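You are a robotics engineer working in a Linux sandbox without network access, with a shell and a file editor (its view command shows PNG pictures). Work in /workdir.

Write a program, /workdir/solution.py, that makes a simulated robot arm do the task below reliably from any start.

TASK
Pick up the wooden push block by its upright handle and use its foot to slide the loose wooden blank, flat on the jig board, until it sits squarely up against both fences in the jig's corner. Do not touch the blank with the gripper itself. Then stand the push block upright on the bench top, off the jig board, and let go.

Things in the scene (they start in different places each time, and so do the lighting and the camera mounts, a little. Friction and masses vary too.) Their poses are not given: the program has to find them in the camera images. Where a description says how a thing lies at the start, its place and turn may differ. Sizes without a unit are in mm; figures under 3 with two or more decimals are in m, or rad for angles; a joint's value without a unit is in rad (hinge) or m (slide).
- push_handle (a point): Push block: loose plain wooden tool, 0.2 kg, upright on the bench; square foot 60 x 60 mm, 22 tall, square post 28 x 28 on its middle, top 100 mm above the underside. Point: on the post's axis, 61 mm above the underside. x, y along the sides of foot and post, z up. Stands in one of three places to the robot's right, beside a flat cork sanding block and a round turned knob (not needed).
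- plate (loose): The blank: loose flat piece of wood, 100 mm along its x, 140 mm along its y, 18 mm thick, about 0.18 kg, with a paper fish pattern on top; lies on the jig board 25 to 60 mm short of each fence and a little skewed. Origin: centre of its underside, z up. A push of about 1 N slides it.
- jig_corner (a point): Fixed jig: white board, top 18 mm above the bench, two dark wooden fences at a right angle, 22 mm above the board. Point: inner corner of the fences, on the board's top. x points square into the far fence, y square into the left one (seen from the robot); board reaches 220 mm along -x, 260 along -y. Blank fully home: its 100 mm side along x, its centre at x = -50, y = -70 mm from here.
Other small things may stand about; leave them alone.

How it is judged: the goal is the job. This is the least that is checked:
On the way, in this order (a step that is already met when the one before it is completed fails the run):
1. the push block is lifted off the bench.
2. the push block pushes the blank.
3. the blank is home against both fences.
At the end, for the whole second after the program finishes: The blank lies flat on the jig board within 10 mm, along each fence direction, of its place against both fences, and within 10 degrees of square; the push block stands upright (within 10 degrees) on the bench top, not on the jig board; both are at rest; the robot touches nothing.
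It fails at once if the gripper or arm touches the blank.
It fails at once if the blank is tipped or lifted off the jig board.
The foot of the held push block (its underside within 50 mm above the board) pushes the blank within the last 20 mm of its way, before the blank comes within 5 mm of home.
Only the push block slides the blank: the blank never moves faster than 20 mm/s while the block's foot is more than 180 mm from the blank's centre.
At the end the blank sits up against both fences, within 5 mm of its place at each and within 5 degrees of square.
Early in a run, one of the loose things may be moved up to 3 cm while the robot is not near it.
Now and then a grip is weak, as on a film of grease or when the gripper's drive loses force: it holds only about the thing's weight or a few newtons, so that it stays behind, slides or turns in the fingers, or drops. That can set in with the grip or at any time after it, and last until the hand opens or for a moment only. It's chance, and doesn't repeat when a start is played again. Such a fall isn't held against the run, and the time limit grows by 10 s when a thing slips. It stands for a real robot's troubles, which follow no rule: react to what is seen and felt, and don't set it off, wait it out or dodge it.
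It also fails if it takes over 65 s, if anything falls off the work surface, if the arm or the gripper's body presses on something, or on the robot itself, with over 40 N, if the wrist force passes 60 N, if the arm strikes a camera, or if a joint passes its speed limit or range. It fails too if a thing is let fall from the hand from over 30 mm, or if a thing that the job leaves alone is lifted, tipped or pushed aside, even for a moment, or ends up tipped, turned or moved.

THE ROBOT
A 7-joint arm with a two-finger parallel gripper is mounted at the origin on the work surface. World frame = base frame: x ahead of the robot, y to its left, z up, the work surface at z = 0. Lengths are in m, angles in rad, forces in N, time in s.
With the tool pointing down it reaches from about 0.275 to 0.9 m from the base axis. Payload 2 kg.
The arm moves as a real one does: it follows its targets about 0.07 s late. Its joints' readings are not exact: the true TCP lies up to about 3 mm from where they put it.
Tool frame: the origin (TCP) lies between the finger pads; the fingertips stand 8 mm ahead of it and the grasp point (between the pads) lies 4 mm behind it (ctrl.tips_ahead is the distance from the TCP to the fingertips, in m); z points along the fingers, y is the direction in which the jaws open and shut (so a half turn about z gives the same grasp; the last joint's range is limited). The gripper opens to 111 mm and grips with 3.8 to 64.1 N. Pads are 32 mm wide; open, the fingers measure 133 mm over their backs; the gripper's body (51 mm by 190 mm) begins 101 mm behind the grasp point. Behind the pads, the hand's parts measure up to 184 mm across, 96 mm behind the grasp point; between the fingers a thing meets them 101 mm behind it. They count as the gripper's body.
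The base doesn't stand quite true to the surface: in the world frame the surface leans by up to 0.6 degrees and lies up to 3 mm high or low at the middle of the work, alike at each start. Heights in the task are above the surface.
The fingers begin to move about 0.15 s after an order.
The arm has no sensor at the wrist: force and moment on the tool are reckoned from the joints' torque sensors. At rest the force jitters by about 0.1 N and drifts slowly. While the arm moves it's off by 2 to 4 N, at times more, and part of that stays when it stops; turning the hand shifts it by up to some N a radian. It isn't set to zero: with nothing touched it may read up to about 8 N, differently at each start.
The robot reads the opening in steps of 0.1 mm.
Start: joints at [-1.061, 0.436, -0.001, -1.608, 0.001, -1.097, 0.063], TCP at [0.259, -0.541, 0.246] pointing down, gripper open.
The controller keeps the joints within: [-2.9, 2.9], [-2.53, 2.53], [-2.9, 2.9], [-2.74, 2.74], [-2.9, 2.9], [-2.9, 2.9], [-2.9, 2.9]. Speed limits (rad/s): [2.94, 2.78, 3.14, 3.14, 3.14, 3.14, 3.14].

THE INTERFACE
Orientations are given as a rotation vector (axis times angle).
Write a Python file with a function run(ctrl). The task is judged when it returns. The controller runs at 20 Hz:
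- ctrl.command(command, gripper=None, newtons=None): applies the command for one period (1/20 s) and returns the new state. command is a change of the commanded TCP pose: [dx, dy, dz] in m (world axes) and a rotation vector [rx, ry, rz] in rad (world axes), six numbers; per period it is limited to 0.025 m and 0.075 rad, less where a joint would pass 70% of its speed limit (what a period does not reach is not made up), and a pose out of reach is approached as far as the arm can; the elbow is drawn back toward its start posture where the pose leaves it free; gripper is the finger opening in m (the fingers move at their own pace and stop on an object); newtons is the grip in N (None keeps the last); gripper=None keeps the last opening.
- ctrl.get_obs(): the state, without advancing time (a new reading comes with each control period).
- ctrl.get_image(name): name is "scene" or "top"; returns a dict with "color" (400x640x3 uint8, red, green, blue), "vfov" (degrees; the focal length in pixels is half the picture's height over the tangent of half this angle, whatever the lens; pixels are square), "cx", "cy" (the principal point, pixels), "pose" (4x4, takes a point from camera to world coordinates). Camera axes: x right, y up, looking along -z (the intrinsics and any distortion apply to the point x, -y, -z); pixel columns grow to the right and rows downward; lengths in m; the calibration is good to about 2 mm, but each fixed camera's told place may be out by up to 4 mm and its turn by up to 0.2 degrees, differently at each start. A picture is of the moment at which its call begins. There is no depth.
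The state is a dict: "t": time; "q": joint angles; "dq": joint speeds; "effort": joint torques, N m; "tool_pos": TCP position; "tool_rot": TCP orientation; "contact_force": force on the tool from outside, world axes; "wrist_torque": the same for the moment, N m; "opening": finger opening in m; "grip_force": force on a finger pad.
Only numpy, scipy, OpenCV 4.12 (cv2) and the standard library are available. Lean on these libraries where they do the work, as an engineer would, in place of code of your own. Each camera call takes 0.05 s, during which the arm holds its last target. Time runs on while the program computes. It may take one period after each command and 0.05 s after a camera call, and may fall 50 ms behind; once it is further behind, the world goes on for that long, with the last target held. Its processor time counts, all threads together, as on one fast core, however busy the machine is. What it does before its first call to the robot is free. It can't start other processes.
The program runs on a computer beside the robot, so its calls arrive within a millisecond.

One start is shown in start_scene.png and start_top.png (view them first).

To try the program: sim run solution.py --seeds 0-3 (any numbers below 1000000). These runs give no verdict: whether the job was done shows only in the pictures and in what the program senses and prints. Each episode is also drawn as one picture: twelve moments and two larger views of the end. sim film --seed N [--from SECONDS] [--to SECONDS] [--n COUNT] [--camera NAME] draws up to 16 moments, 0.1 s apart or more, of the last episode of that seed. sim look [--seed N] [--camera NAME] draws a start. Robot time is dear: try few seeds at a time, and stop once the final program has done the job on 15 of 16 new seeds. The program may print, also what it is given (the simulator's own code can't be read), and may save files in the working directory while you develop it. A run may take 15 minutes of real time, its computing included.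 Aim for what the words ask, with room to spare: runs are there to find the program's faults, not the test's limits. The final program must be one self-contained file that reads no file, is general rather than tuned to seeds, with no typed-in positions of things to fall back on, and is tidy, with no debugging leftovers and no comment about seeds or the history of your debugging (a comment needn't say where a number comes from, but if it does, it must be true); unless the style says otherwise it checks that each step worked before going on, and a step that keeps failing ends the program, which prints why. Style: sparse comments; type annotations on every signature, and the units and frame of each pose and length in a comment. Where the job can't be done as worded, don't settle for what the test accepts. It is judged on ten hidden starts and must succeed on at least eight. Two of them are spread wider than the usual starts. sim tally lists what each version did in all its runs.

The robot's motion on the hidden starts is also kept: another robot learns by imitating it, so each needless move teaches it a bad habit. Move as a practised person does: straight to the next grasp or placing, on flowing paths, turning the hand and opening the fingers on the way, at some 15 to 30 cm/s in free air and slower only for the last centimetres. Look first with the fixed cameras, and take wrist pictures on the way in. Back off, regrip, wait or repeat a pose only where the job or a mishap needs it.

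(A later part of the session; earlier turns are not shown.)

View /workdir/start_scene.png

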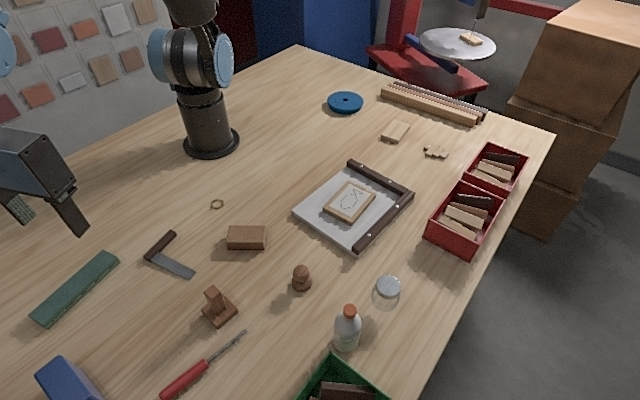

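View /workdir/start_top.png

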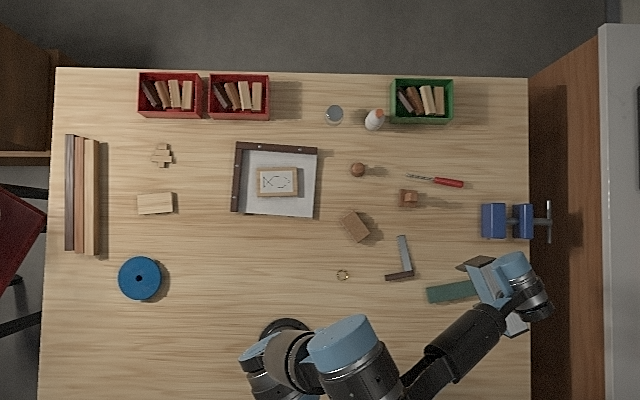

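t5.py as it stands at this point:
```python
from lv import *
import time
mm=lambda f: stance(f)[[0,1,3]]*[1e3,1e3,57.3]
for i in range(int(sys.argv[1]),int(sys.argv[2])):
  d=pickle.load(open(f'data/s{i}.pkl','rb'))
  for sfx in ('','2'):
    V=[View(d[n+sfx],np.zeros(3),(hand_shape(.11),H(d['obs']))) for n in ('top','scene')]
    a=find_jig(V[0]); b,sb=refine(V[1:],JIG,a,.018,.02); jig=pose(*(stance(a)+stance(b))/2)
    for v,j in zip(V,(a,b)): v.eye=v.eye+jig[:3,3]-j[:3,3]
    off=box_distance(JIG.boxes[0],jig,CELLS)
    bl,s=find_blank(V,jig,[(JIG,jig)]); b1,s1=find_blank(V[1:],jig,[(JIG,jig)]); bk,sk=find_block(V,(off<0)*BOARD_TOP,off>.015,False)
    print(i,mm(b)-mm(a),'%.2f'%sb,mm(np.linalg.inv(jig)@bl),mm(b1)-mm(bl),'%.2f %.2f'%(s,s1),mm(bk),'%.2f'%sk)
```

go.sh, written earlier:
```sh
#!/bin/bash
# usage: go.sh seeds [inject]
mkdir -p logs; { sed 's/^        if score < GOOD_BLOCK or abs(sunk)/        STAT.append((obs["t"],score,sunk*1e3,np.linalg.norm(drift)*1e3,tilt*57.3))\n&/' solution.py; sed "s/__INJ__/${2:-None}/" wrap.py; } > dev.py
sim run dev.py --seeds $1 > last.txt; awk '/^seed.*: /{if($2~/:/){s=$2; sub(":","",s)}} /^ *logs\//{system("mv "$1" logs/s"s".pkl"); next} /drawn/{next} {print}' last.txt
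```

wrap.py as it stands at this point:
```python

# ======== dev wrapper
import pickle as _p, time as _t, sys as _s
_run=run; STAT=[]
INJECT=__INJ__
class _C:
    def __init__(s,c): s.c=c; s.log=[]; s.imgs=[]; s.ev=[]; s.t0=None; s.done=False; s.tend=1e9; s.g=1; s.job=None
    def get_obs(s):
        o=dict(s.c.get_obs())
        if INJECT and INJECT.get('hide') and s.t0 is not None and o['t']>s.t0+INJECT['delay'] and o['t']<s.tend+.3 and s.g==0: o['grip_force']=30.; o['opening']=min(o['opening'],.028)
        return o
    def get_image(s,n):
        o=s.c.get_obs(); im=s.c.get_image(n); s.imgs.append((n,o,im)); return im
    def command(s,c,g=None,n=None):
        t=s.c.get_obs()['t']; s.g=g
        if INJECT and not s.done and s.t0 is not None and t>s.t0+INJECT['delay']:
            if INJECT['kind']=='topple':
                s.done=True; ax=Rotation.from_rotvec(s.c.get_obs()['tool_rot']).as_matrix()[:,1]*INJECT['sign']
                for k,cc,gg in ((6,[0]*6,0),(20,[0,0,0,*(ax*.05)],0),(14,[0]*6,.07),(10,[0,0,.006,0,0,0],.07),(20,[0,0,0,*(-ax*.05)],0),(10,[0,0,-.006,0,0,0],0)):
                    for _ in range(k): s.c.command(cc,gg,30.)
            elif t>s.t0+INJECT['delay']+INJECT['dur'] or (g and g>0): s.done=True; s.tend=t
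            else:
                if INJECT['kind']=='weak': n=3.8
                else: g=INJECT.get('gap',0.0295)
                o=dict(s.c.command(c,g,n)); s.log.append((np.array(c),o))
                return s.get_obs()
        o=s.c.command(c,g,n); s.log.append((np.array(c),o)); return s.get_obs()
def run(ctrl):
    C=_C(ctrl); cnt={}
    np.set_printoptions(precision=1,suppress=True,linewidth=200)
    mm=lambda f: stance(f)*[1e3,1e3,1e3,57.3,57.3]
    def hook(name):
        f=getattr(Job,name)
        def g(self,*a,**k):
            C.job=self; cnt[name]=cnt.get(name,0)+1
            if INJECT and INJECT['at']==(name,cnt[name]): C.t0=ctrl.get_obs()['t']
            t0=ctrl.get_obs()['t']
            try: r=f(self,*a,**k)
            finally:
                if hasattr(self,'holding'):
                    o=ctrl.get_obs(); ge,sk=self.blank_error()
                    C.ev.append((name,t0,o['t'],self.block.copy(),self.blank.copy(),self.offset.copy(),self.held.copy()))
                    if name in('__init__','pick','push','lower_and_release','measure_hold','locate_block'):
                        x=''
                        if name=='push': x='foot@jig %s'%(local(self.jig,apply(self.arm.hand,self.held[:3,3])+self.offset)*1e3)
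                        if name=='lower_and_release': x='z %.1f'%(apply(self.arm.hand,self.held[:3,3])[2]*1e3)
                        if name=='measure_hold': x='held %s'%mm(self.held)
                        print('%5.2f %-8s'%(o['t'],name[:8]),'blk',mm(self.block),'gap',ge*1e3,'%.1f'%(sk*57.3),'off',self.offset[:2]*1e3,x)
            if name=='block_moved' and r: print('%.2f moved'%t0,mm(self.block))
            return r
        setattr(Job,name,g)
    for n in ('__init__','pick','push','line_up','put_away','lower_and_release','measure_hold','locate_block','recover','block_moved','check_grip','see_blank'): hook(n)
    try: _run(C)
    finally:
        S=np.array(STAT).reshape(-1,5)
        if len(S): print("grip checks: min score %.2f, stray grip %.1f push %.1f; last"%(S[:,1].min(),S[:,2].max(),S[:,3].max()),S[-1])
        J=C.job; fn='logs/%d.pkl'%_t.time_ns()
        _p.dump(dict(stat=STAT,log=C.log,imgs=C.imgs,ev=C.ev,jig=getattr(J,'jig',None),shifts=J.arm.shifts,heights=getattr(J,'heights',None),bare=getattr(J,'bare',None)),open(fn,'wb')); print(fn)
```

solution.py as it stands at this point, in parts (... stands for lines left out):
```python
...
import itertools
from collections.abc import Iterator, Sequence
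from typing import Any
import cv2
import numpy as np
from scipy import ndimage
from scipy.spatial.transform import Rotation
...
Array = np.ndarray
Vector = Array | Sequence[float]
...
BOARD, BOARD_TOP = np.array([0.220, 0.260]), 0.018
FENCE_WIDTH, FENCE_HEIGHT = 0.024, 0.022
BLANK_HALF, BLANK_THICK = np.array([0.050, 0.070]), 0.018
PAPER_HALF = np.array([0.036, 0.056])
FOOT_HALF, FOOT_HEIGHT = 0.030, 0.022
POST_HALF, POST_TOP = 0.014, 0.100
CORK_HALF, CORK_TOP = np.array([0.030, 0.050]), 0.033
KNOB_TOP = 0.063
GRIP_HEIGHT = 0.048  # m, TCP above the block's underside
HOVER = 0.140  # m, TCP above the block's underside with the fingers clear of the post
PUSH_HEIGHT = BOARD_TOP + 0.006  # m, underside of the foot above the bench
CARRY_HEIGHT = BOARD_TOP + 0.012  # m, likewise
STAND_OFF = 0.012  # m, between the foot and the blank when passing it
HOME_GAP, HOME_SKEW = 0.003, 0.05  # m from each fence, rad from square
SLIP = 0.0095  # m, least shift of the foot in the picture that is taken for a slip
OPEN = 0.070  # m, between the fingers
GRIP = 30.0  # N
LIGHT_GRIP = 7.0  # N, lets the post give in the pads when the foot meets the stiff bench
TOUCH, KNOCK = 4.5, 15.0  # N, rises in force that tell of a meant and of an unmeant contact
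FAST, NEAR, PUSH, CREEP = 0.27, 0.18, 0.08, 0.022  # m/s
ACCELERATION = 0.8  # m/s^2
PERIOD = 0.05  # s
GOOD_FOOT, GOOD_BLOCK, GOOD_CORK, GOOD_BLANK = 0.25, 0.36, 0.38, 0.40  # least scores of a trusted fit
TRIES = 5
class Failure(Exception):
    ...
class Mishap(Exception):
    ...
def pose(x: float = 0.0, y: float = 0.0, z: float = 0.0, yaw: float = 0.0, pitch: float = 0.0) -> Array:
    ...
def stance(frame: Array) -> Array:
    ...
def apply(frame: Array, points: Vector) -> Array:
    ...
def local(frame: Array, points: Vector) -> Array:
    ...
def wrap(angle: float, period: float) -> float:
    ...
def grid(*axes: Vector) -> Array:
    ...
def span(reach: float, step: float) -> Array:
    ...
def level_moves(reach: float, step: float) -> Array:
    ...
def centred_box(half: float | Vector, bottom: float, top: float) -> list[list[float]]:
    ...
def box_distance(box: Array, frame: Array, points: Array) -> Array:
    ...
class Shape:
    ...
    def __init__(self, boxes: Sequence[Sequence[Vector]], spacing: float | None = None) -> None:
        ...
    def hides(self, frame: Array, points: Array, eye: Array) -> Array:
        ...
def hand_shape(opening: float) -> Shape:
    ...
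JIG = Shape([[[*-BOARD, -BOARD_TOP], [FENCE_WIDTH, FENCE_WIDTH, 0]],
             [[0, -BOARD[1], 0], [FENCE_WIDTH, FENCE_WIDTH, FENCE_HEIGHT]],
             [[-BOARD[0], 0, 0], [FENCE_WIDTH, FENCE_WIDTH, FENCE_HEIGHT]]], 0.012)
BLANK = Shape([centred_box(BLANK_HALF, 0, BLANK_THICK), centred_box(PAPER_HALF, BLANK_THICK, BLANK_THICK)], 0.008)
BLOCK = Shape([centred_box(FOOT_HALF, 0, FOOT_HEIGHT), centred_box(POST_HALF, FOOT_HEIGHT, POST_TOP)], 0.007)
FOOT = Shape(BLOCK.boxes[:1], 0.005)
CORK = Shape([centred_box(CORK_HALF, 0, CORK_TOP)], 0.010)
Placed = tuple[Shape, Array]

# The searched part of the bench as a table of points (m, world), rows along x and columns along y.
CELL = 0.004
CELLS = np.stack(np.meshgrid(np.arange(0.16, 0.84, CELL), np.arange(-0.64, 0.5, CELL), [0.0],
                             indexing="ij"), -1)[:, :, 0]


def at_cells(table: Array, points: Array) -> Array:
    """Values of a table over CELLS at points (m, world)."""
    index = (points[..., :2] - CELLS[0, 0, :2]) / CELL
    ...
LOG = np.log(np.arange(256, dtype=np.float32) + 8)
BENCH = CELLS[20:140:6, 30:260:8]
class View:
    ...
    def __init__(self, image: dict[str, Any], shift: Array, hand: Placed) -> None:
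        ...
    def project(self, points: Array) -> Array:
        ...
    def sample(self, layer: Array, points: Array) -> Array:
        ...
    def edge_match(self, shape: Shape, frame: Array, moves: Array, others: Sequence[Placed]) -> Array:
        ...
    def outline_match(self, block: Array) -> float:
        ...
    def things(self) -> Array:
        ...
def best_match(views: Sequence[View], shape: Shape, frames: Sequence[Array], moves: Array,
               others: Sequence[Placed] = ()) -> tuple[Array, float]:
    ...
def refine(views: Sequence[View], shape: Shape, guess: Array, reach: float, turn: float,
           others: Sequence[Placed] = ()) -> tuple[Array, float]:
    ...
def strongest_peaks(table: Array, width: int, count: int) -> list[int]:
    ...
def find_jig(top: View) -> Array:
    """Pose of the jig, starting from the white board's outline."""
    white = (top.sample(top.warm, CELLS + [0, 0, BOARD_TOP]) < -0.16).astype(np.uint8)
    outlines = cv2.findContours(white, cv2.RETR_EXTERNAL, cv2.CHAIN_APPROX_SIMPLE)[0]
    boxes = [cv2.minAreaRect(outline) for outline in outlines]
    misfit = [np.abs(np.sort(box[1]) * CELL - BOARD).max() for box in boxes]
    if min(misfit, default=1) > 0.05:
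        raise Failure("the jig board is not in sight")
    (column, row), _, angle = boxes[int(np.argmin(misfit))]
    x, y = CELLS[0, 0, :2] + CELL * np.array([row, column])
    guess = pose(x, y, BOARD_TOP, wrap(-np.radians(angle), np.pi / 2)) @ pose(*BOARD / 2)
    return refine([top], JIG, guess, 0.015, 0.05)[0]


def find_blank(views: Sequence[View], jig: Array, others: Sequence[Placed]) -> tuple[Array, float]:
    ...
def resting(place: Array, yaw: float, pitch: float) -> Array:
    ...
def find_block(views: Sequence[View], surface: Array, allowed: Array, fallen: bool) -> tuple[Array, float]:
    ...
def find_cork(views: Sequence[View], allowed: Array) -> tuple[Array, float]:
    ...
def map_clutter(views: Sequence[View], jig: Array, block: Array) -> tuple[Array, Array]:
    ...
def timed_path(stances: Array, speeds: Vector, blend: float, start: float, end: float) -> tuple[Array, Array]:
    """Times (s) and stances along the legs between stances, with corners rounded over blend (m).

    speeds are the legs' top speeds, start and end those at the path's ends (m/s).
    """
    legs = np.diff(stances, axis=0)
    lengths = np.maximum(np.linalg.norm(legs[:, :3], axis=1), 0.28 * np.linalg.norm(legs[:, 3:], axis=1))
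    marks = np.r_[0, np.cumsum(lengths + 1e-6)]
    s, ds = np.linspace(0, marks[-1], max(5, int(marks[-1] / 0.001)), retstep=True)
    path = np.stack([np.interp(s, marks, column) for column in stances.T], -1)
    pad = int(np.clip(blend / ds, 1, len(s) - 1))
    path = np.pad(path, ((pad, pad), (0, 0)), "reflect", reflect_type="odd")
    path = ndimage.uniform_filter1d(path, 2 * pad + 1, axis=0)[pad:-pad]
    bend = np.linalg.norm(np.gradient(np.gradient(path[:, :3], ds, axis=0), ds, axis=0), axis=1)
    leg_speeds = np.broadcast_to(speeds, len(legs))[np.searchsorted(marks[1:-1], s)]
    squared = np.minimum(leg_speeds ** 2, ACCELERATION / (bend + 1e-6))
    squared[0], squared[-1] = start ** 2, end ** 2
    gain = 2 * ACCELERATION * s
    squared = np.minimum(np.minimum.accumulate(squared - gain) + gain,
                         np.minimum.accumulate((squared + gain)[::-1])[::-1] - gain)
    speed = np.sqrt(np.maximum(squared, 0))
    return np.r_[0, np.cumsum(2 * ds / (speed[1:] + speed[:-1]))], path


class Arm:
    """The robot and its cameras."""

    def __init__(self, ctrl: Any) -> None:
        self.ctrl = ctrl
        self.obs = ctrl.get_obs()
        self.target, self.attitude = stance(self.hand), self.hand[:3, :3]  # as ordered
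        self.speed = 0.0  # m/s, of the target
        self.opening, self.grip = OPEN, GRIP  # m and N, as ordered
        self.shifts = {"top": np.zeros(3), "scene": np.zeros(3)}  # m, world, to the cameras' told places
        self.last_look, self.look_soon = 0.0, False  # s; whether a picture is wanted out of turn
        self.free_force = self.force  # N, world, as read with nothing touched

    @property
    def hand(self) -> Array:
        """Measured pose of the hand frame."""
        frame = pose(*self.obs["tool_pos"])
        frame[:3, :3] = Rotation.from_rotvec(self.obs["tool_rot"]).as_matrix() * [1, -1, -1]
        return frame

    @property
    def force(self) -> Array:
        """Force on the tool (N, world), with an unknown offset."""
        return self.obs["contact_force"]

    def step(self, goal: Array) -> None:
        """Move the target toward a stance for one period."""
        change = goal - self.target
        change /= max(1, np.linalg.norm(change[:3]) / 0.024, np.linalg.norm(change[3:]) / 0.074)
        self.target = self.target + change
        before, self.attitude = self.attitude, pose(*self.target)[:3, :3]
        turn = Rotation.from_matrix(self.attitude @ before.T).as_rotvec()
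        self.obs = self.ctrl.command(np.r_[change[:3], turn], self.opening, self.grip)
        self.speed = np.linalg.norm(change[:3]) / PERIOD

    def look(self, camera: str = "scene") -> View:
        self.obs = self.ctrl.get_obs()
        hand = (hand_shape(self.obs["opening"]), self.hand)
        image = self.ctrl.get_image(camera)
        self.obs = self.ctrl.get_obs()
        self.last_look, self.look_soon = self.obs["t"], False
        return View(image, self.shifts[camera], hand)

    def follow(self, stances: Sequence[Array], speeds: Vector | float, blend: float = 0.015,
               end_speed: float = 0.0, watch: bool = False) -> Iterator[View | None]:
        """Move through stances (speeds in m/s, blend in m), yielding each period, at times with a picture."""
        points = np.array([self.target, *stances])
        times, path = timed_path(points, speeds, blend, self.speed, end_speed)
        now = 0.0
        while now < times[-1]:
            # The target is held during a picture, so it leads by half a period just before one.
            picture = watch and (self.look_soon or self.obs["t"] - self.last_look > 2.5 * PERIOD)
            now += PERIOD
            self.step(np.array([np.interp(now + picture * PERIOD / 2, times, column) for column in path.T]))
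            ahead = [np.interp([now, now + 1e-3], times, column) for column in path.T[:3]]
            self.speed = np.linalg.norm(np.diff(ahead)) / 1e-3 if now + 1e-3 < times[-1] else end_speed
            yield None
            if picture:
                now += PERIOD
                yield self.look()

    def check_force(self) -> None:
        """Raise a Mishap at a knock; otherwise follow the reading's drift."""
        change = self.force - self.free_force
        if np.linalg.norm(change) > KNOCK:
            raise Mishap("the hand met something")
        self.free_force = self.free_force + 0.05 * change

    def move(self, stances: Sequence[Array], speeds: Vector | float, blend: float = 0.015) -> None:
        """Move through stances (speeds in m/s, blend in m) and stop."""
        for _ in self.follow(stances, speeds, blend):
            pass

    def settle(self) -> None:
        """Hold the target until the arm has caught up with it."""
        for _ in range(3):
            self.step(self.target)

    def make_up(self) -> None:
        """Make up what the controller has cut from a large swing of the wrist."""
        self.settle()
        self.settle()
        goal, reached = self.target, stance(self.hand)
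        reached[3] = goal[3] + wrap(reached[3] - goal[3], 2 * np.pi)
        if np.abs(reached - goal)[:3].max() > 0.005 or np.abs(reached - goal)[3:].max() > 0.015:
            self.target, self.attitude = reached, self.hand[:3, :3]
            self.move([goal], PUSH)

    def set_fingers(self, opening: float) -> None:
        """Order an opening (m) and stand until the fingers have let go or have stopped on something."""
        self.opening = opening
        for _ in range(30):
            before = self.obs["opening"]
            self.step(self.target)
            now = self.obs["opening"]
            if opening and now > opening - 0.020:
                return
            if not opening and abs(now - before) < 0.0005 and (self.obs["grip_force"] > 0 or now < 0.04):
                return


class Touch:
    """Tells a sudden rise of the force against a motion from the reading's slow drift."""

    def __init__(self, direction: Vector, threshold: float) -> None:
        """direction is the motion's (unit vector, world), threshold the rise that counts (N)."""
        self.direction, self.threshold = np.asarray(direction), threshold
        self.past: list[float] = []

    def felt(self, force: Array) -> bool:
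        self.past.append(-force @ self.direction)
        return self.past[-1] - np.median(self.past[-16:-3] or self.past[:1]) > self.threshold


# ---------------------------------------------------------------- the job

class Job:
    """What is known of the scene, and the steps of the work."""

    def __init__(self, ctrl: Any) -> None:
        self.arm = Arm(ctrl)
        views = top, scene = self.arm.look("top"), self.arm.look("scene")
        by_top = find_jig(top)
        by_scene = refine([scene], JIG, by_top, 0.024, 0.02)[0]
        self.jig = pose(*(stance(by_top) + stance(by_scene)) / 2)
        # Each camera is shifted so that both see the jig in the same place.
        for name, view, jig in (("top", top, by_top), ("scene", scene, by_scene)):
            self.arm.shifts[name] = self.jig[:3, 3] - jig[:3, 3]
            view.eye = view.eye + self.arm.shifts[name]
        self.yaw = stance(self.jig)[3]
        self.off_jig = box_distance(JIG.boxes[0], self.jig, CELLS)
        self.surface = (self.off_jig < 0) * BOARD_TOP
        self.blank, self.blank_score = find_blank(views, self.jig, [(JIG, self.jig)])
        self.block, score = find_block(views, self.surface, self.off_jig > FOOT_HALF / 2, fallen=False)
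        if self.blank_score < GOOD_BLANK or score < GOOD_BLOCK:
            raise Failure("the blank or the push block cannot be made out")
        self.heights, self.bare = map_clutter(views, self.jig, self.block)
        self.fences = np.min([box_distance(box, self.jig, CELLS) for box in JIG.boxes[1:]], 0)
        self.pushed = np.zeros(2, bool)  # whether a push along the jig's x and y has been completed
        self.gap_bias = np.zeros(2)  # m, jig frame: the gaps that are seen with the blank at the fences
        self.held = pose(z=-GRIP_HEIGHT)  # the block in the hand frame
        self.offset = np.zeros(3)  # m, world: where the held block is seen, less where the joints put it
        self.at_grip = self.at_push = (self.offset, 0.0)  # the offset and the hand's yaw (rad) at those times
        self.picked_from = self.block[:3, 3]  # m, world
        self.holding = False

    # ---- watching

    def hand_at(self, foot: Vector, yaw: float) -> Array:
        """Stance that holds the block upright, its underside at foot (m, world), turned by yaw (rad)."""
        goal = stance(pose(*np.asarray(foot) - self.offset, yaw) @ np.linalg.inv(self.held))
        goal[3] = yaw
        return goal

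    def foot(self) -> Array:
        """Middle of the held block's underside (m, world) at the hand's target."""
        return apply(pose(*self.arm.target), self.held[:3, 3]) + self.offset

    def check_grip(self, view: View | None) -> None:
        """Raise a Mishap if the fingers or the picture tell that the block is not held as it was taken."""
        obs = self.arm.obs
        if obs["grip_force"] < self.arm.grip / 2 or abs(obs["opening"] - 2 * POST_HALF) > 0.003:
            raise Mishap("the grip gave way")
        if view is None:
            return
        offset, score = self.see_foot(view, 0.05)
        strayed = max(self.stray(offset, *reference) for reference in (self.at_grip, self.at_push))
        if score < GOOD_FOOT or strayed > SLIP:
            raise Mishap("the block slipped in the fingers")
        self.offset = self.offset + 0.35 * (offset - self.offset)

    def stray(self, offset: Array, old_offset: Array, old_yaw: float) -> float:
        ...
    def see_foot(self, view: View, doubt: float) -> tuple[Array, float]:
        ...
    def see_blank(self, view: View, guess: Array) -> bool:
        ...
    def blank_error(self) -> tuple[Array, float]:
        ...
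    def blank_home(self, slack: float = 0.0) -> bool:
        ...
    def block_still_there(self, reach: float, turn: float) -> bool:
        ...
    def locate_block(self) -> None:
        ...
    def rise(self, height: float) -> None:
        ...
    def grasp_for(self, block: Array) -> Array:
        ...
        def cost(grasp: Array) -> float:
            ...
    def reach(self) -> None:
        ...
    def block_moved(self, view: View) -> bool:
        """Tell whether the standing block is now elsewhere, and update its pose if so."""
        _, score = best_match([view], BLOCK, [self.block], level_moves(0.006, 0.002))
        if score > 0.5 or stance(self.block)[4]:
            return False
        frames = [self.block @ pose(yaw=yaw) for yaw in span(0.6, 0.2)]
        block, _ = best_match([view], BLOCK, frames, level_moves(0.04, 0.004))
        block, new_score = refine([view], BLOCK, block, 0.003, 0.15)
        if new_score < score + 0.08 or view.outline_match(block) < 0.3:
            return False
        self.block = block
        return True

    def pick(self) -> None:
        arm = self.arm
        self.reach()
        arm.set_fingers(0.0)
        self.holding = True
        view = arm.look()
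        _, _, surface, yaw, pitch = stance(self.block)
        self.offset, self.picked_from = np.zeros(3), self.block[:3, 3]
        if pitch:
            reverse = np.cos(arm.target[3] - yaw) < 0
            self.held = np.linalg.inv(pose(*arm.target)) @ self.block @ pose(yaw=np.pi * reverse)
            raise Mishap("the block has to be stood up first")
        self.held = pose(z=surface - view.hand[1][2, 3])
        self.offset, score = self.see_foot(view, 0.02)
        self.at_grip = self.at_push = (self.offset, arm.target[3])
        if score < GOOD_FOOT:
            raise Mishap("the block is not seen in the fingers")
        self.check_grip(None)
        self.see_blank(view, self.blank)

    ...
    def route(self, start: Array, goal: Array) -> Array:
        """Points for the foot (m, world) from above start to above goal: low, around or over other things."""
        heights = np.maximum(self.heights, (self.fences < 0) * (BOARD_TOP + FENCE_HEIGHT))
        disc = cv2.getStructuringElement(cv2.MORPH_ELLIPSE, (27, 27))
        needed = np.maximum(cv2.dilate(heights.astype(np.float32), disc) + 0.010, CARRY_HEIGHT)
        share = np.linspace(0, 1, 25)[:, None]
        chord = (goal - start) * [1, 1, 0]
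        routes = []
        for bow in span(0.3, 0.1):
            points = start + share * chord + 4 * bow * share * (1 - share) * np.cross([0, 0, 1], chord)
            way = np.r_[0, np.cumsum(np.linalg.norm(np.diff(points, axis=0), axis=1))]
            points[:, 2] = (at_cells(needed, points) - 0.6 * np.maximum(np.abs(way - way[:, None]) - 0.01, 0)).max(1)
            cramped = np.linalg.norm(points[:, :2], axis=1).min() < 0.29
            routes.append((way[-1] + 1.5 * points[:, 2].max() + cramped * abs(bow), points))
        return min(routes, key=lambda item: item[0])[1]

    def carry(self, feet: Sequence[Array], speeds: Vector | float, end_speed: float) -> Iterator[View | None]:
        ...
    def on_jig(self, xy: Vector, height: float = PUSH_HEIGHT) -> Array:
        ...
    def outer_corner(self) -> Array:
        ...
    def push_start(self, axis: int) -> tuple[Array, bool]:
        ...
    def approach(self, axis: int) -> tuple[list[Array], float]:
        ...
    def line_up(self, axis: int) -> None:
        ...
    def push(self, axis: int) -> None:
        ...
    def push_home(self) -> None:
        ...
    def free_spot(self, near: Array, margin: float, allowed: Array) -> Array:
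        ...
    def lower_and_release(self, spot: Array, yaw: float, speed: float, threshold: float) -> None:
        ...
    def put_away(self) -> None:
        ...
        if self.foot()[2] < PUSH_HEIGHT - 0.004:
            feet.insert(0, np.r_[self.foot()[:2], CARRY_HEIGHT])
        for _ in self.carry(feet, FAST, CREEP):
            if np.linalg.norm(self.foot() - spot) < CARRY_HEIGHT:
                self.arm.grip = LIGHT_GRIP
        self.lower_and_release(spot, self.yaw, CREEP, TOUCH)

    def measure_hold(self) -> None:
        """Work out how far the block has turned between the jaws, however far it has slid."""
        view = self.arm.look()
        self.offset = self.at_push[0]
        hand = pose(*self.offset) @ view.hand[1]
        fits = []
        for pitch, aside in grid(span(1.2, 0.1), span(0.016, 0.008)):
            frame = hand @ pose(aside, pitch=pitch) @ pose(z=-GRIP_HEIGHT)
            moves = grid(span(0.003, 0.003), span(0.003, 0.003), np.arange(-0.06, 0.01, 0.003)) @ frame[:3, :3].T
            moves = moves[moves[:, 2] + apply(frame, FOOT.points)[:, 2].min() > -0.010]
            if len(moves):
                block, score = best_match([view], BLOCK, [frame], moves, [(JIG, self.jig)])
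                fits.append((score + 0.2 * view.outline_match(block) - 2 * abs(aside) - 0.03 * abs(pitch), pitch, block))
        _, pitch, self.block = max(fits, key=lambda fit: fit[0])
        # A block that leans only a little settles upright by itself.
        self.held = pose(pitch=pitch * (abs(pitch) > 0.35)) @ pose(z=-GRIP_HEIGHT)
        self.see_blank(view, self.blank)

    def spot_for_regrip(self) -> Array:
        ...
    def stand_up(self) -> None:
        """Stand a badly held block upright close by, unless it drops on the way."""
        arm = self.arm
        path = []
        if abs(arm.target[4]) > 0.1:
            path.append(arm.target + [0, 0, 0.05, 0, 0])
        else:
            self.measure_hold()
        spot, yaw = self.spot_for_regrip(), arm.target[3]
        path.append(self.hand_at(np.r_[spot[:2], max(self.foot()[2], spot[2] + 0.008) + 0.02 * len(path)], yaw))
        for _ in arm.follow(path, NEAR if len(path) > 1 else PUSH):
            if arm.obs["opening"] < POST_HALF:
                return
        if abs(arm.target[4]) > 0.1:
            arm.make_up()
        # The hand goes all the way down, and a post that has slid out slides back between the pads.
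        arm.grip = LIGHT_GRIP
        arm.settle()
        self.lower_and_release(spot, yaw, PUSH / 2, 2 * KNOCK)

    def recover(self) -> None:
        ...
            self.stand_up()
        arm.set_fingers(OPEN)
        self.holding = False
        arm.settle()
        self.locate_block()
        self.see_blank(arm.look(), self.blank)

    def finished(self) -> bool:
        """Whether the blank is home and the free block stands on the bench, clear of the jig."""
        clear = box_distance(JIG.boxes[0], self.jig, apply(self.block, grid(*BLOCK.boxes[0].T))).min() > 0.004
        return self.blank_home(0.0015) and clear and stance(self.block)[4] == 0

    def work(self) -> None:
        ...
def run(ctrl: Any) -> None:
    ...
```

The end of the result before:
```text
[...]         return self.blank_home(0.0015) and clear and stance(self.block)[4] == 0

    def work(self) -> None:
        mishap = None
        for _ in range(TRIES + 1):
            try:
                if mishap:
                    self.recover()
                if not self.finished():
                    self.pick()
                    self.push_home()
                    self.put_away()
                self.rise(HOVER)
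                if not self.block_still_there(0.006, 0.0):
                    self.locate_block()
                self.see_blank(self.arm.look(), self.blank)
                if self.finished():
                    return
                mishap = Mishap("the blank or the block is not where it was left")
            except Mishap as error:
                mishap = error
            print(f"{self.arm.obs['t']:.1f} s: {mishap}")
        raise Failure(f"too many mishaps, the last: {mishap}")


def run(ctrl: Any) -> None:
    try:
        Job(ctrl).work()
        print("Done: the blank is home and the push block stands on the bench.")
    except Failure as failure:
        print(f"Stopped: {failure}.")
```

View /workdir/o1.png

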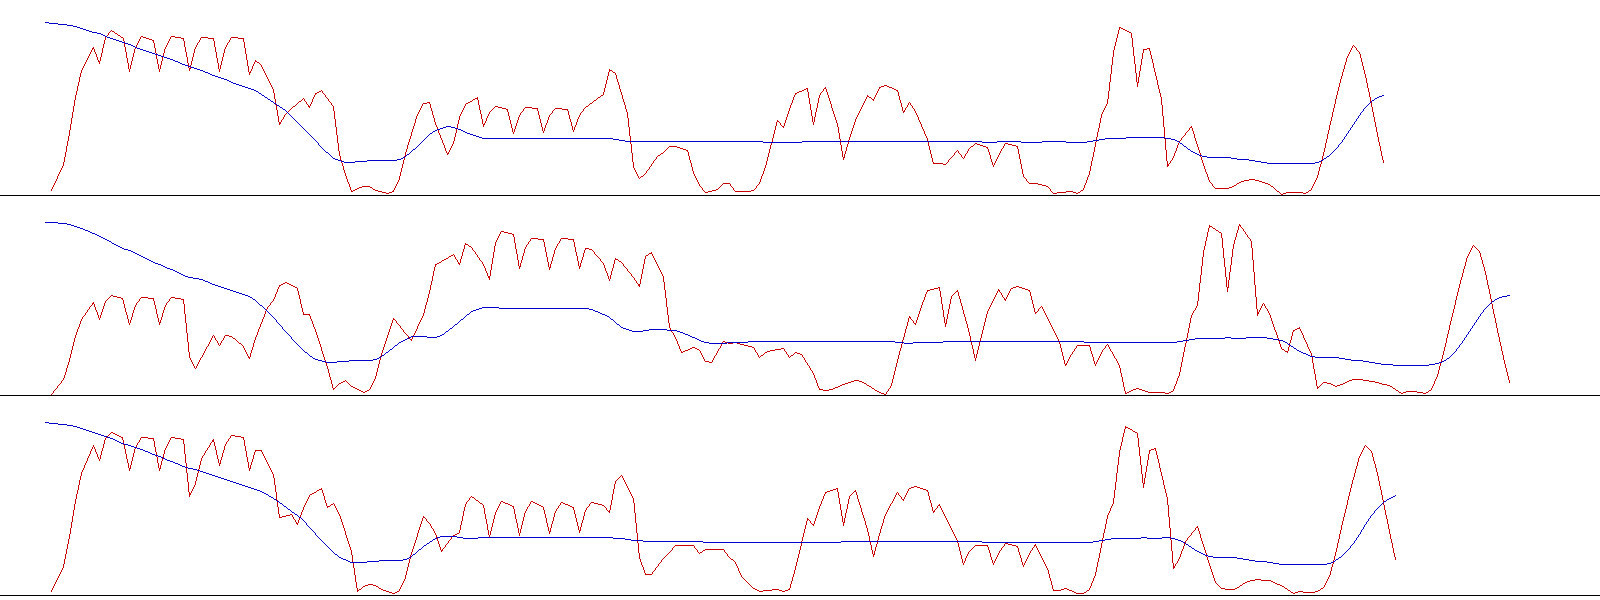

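```bash
cd /workdir; python3 - <<'E'
s=open('solution.py').read()
def rep(a,b):
    global s
    assert s.count(a)==1,(s.count(a),a); s=s.replace(a,b)
rep("np.arange(-0.64, 0.5, CELL)","np.arange(-0.64, 0.56, CELL)")
rep("""    white = (top.sample(top.warm, CELLS + [0, 0, BOARD_TOP]) < -0.16).astype(np.uint8)
""","""    warm, red = (top.sample(layer, CELLS + [0, 0, BOARD_TOP]) for layer in (top.warm, top.red))
    white = ((warm < -0.16) & (red > -0.3)).astype(np.uint8)
""")
rep("""level_moves(0.006, 0.002))
        if score > 0.5 or""","""level_moves(0.004, 0.002))
        if score > 0.52 or""")
rep("new_score < score + 0.08","new_score < score + 0.07")
rep("""            cramped = np.linalg.norm(points[:, :2], axis=1).min() < 0.29
            routes.append((way[-1] + 1.5 * points[:, 2].max() + cramped * abs(bow), points))
""","""            near_base = max(0.29 - np.linalg.norm(points[:, :2], axis=1).min(), 0)
            near_blank = max(0.05 - box_distance(BLANK.boxes[0], self.blank, points).min(), 0)
            routes.append((way[-1] + 1.5 * points[:, 2].max() + 10 * (near_base + near_blank), points))
""")
rep("""        path = []
        if abs(arm.target[4]) > 0.1:
            path.append(arm.target + [0, 0, 0.05, 0, 0])
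        else:
            self.measure_hold()
        spot, yaw = self.spot_for_regrip(), arm.target[3]
        path.append(self.hand_at(np.r_[spot[:2], max(self.foot()[2], spot[2] + 0.008) + 0.02 * len(path)], yaw))
        for _ in arm.follow(path, NEAR if len(path) > 1 else PUSH):
""","""        fallen = abs(arm.target[4]) > 0.1
        if not fallen:
            self.measure_hold()
        spot, yaw = self.spot_for_regrip(), arm.target[3]
        if fallen:
            path = [arm.target + [0, 0, 0.05, 0, 0], self.hand_at(spot + [0, 0, 0.045], yaw)]
        else:
            path = [self.hand_at(np.r_[spot[:2], max(self.foot()[2], spot[2])], yaw)]
        for _ in arm.follow(path, NEAR if fallen else PUSH):
""")
rep("""                fits.append((score + 0.2 * view.outline_match(block) - 2 * abs(aside) - 0.03 * abs(pitch), pitch, block))
""","""                unlikely = 2 * abs(aside) + 0.03 * abs(pitch)
                fits.append((score + 0.2 * view.outline_match(block) - unlikely, pitch, block))
""")
rep("""    # ---- watching

    def hand_at""","""    def hand_at""")
rep("    def check_grip(","    # ---- watching\n\n    def check_grip(")
rep("    def measure_hold(","    # ---- mishaps\n\n    def measure_hold(")
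rep("    def finished(","    # ---- the whole\n\n    def finished(")
rep("""        self.yaw = stance(self.jig)[3]
        self.off_jig = box_distance(JIG.boxes[0], self.jig, CELLS)
        self.surface = (self.off_jig < 0) * BOARD_TOP
""","""        self.yaw = stance(self.jig)[3]  # rad, world
        # For each cell: its distance from the jig and from the fences, and the surface's height (m).
        self.off_jig = box_distance(JIG.boxes[0], self.jig, CELLS)
        self.fences = np.min([box_distance(box, self.jig, CELLS) for box in JIG.boxes[1:]], 0)
        self.surface = (self.off_jig < 0) * BOARD_TOP
""")
rep("""        self.heights, self.bare = map_clutter(views, self.jig, self.block)
        self.fences = np.min([box_distance(box, self.jig, CELLS) for box in JIG.boxes[1:]], 0)
""","""        self.heights, self.bare = map_clutter(views, self.jig, self.block)
""")
rep('''    def pick(self) -> None:
''','''    def pick(self) -> None:
        """Grip the post and note how the block sits in the hand."""
''')
open('solution.py','w').write(s)
w=open('wrap.py').read()
w=w.replace("        S=np.array(STAT)","""        Jb=C.job; v=Jb.arm.look('top'); jg=refine([v],JIG,Jb.jig,.003,.01)[0]; b,sc=refine([v],BLANK,Jb.blank,.006,.06,[(JIG,jg)]); q=stance(np.linalg.inv(jg)@b); print('top camera: gaps',(-BLANK_HALF-q[:2])*1e3,'skew %.1f score %.2f'%(q[3]*57.3,sc))
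        S=np.array(STAT)""")
open('wrap.py','w').write(w)
E
python3 t5.py 0 48 | awk '{print $NF}' | sort | head -3; ./go.sh 26| grep -v "pick\|lower\|init"; ./go.sh 106-108 | grep -v "pick\|lower\|init"; ./go.sh 109 "dict(at=('pick',1),delay=1.5,dur=99,kind='weak',hide=0)";  python3 -m pyflakes solution.py; awk 'length>120' solution.py
```

```text
0.43
0.44
0.45
seed 26: ran (12.22 s, 0.23 s of it while the program computed)
  peaks (forces smoothed over 0.04 s; joint_speed as a share of its limit): {'wrist_N': 12.97, 'joint_speed': 0.26}
  printed:
     5.78 push     blk [614.  -46.7  24.8   6.   -0.1] gap [33.5  0. ] -0.4 off [-1.3 -0.3] foot@jig [ -77.8 -170.1    6.9]
     8.18 push     blk [549.9  46.   24.3   5.9   0.3] gap [0.  0.3] 0.4 off [-1.6 -0.9] foot@jig [-132.1  -71.4    6.3]
    Done: the blank is home and the push block stands on the bench.
    top camera: gaps [-2.1 -0.7] skew -0.1 score 0.67
    grip checks: min score 0.49, stray grip 5.9 push 5.1; last [9.2 0.5 1.6 3.6 0. ]
1 run
seed 106: ran (12.31 s, 0.31 s of it while the program computed)
  peaks (forces smoothed over 0.04 s; joint_speed as a share of its limit): {'wrist_N': 12.62, 'joint_speed': 0.25}
  printed:
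     5.74 push     blk [552.2  85.6  24.8  -1.   -0.1] gap [26.7 -1.7] -0.4 off [ 0.9 -0.2] foot@jig [ -72.1 -166.3    6.9]
     8.04 push     blk [493.4 183.3  24.3  -0.9   0.3] gap [ 0. -2.] 0.4 off [ 0.4 -0.5] foot@jig [-132.4  -68.6    6.1]
    Done: the blank is home and the push block stands on the bench.
    top camera: gaps [-0.6  0.1] skew -1.0 score 0.70
    grip checks: min score 0.55, stray grip 3.5 push 3.9; last [9.3 0.6 3.  0.8 0. ]
seed 107: ran (12.48 s, 0.23 s of it while the program computed)
  peaks (forces smoothed over 0.04 s; joint_speed as a share of its limit): {'wrist_N': 13.69, 'joint_speed': 0.24}
  printed:
     6.03 push     blk [536.9  59.1  24.8   6.8  -0.1] gap [35.2 -3.9] -1.5 off [-1.4 -4.8] foot@jig [ -90.1 -166.6    7. ]
     8.43 push     blk [484.6 154.6  24.5   6.8   0.2] gap [-0.1 -2.2] 0.7 off [-2.  -4.9] foot@jig [-131.1  -65.7    6.4]
    Done: the blank is home and the push block stands on the bench.
    top camera: gaps [ 1.3 -0.1] skew -1.1 score 0.64
    grip checks: min score 0.55, stray grip 3.0 push 3.8; last [9.4 0.6 1.8 0.5 0. ]
seed 108: ran (15.96 s, 0.41 s of it while the program computed)
  peaks (forces smoothed over 0.04 s; joint_speed as a share of its limit): {'wrist_N': 13.4, 'joint_speed': 0.29}
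  printed:
    2.24 moved [ 520.  -157.     0.    15.7   -0. ]
     6.74 push     blk [484.1  62.   24.8  -4.5  -0.1] gap [47.6  0. ] -0.7 off [-5.3 -2.8] foot@jig [-100.5 -169.7    6.9]
     7.64 push     blk [403.5  56.4  25.   -4.6  -0. ] gap [47.6  0. ] -0.7 off [-5.  -1.9] foot@jig [-190.1 -168.     7.7]
    7.6 s: the grip gave way
     7.96 measure_ blk [391.5  88.6  17.2  -4.1  -0.2] gap [47.6 -0.3] -1.1 off [-6.3 -0.8] held [  0.   0. -48.  -0.  -0.]
     9.31 locate_b blk [393.3  80.7  18.   -2.8  -0. ] gap [47.6 -0.3] -1.1 off [-6.3 -0.8] 
    11.96 push     blk [460.8 163.5  24.6  -4.4   0.2] gap [ 0. -2.] -0.4 off [ 1.  -3.7] foot@jig [-131.1  -71.1    6.4]
    Done: the blank is home and the push block stands on the bench.
    top camera: gaps [ 1.3 -0.9] skew -1.0 score 0.64
    grip checks: min score 0.44, stray grip 4.4 push 4.4; last [13.   0.5  3.2  1.1  0. ]
3 run
seed 109: ran (12.42 s, 0.23 s of it while the program computed)
  peaks (forces smoothed over 0.04 s; joint_speed as a share of its limit): {'wrist_N': 13.07, 'joint_speed': 0.25}
  printed:
     0.33 __init__ blk [ 541.3 -422.     0.    -2.5   -0. ] gap [39.3 51.3] 0.4 off [0. 0.] 
     2.73 pick     blk [ 539.9 -427.6    0.    -2.5   -0.1] gap [39.8 54. ] -0.0 off [-1.7 -5. ] 
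     5.92 push     blk [498.6  17.1  24.8  -5.1  -0.1] gap [36.8  0.8] -0.4 off [ 0.5 -4.7] foot@jig [ -85.2 -169.9    6.9]
     8.32 push     blk [460.1 119.7  24.2  -5.    0.2] gap [ 0.  -0.9] -0.4 off [-0.5 -4.3] foot@jig [-132.5  -72.     6.3]
    10.28 lower_an blk [320.  148.    0.   -5.1   0. ] gap [ 0.  -0.9] -0.4 off [-2.4 -3.5] z -6.4
    Done: the blank is home and the push block stands on the bench.
    top camera: gaps [ 0.8 -0.8] skew -0.3 score 0.66
    grip checks: min score 0.47, stray grip 3.7 push 5.3; last [9.3 0.5 3.5 5.3 0. ]
1 run
    for peak, angles in itertools.product(strongest_peaks(cv2.GaussianBlur(cover, (0, 0), 1.5), 9, 4 if fallen else 7), attitudes):
```

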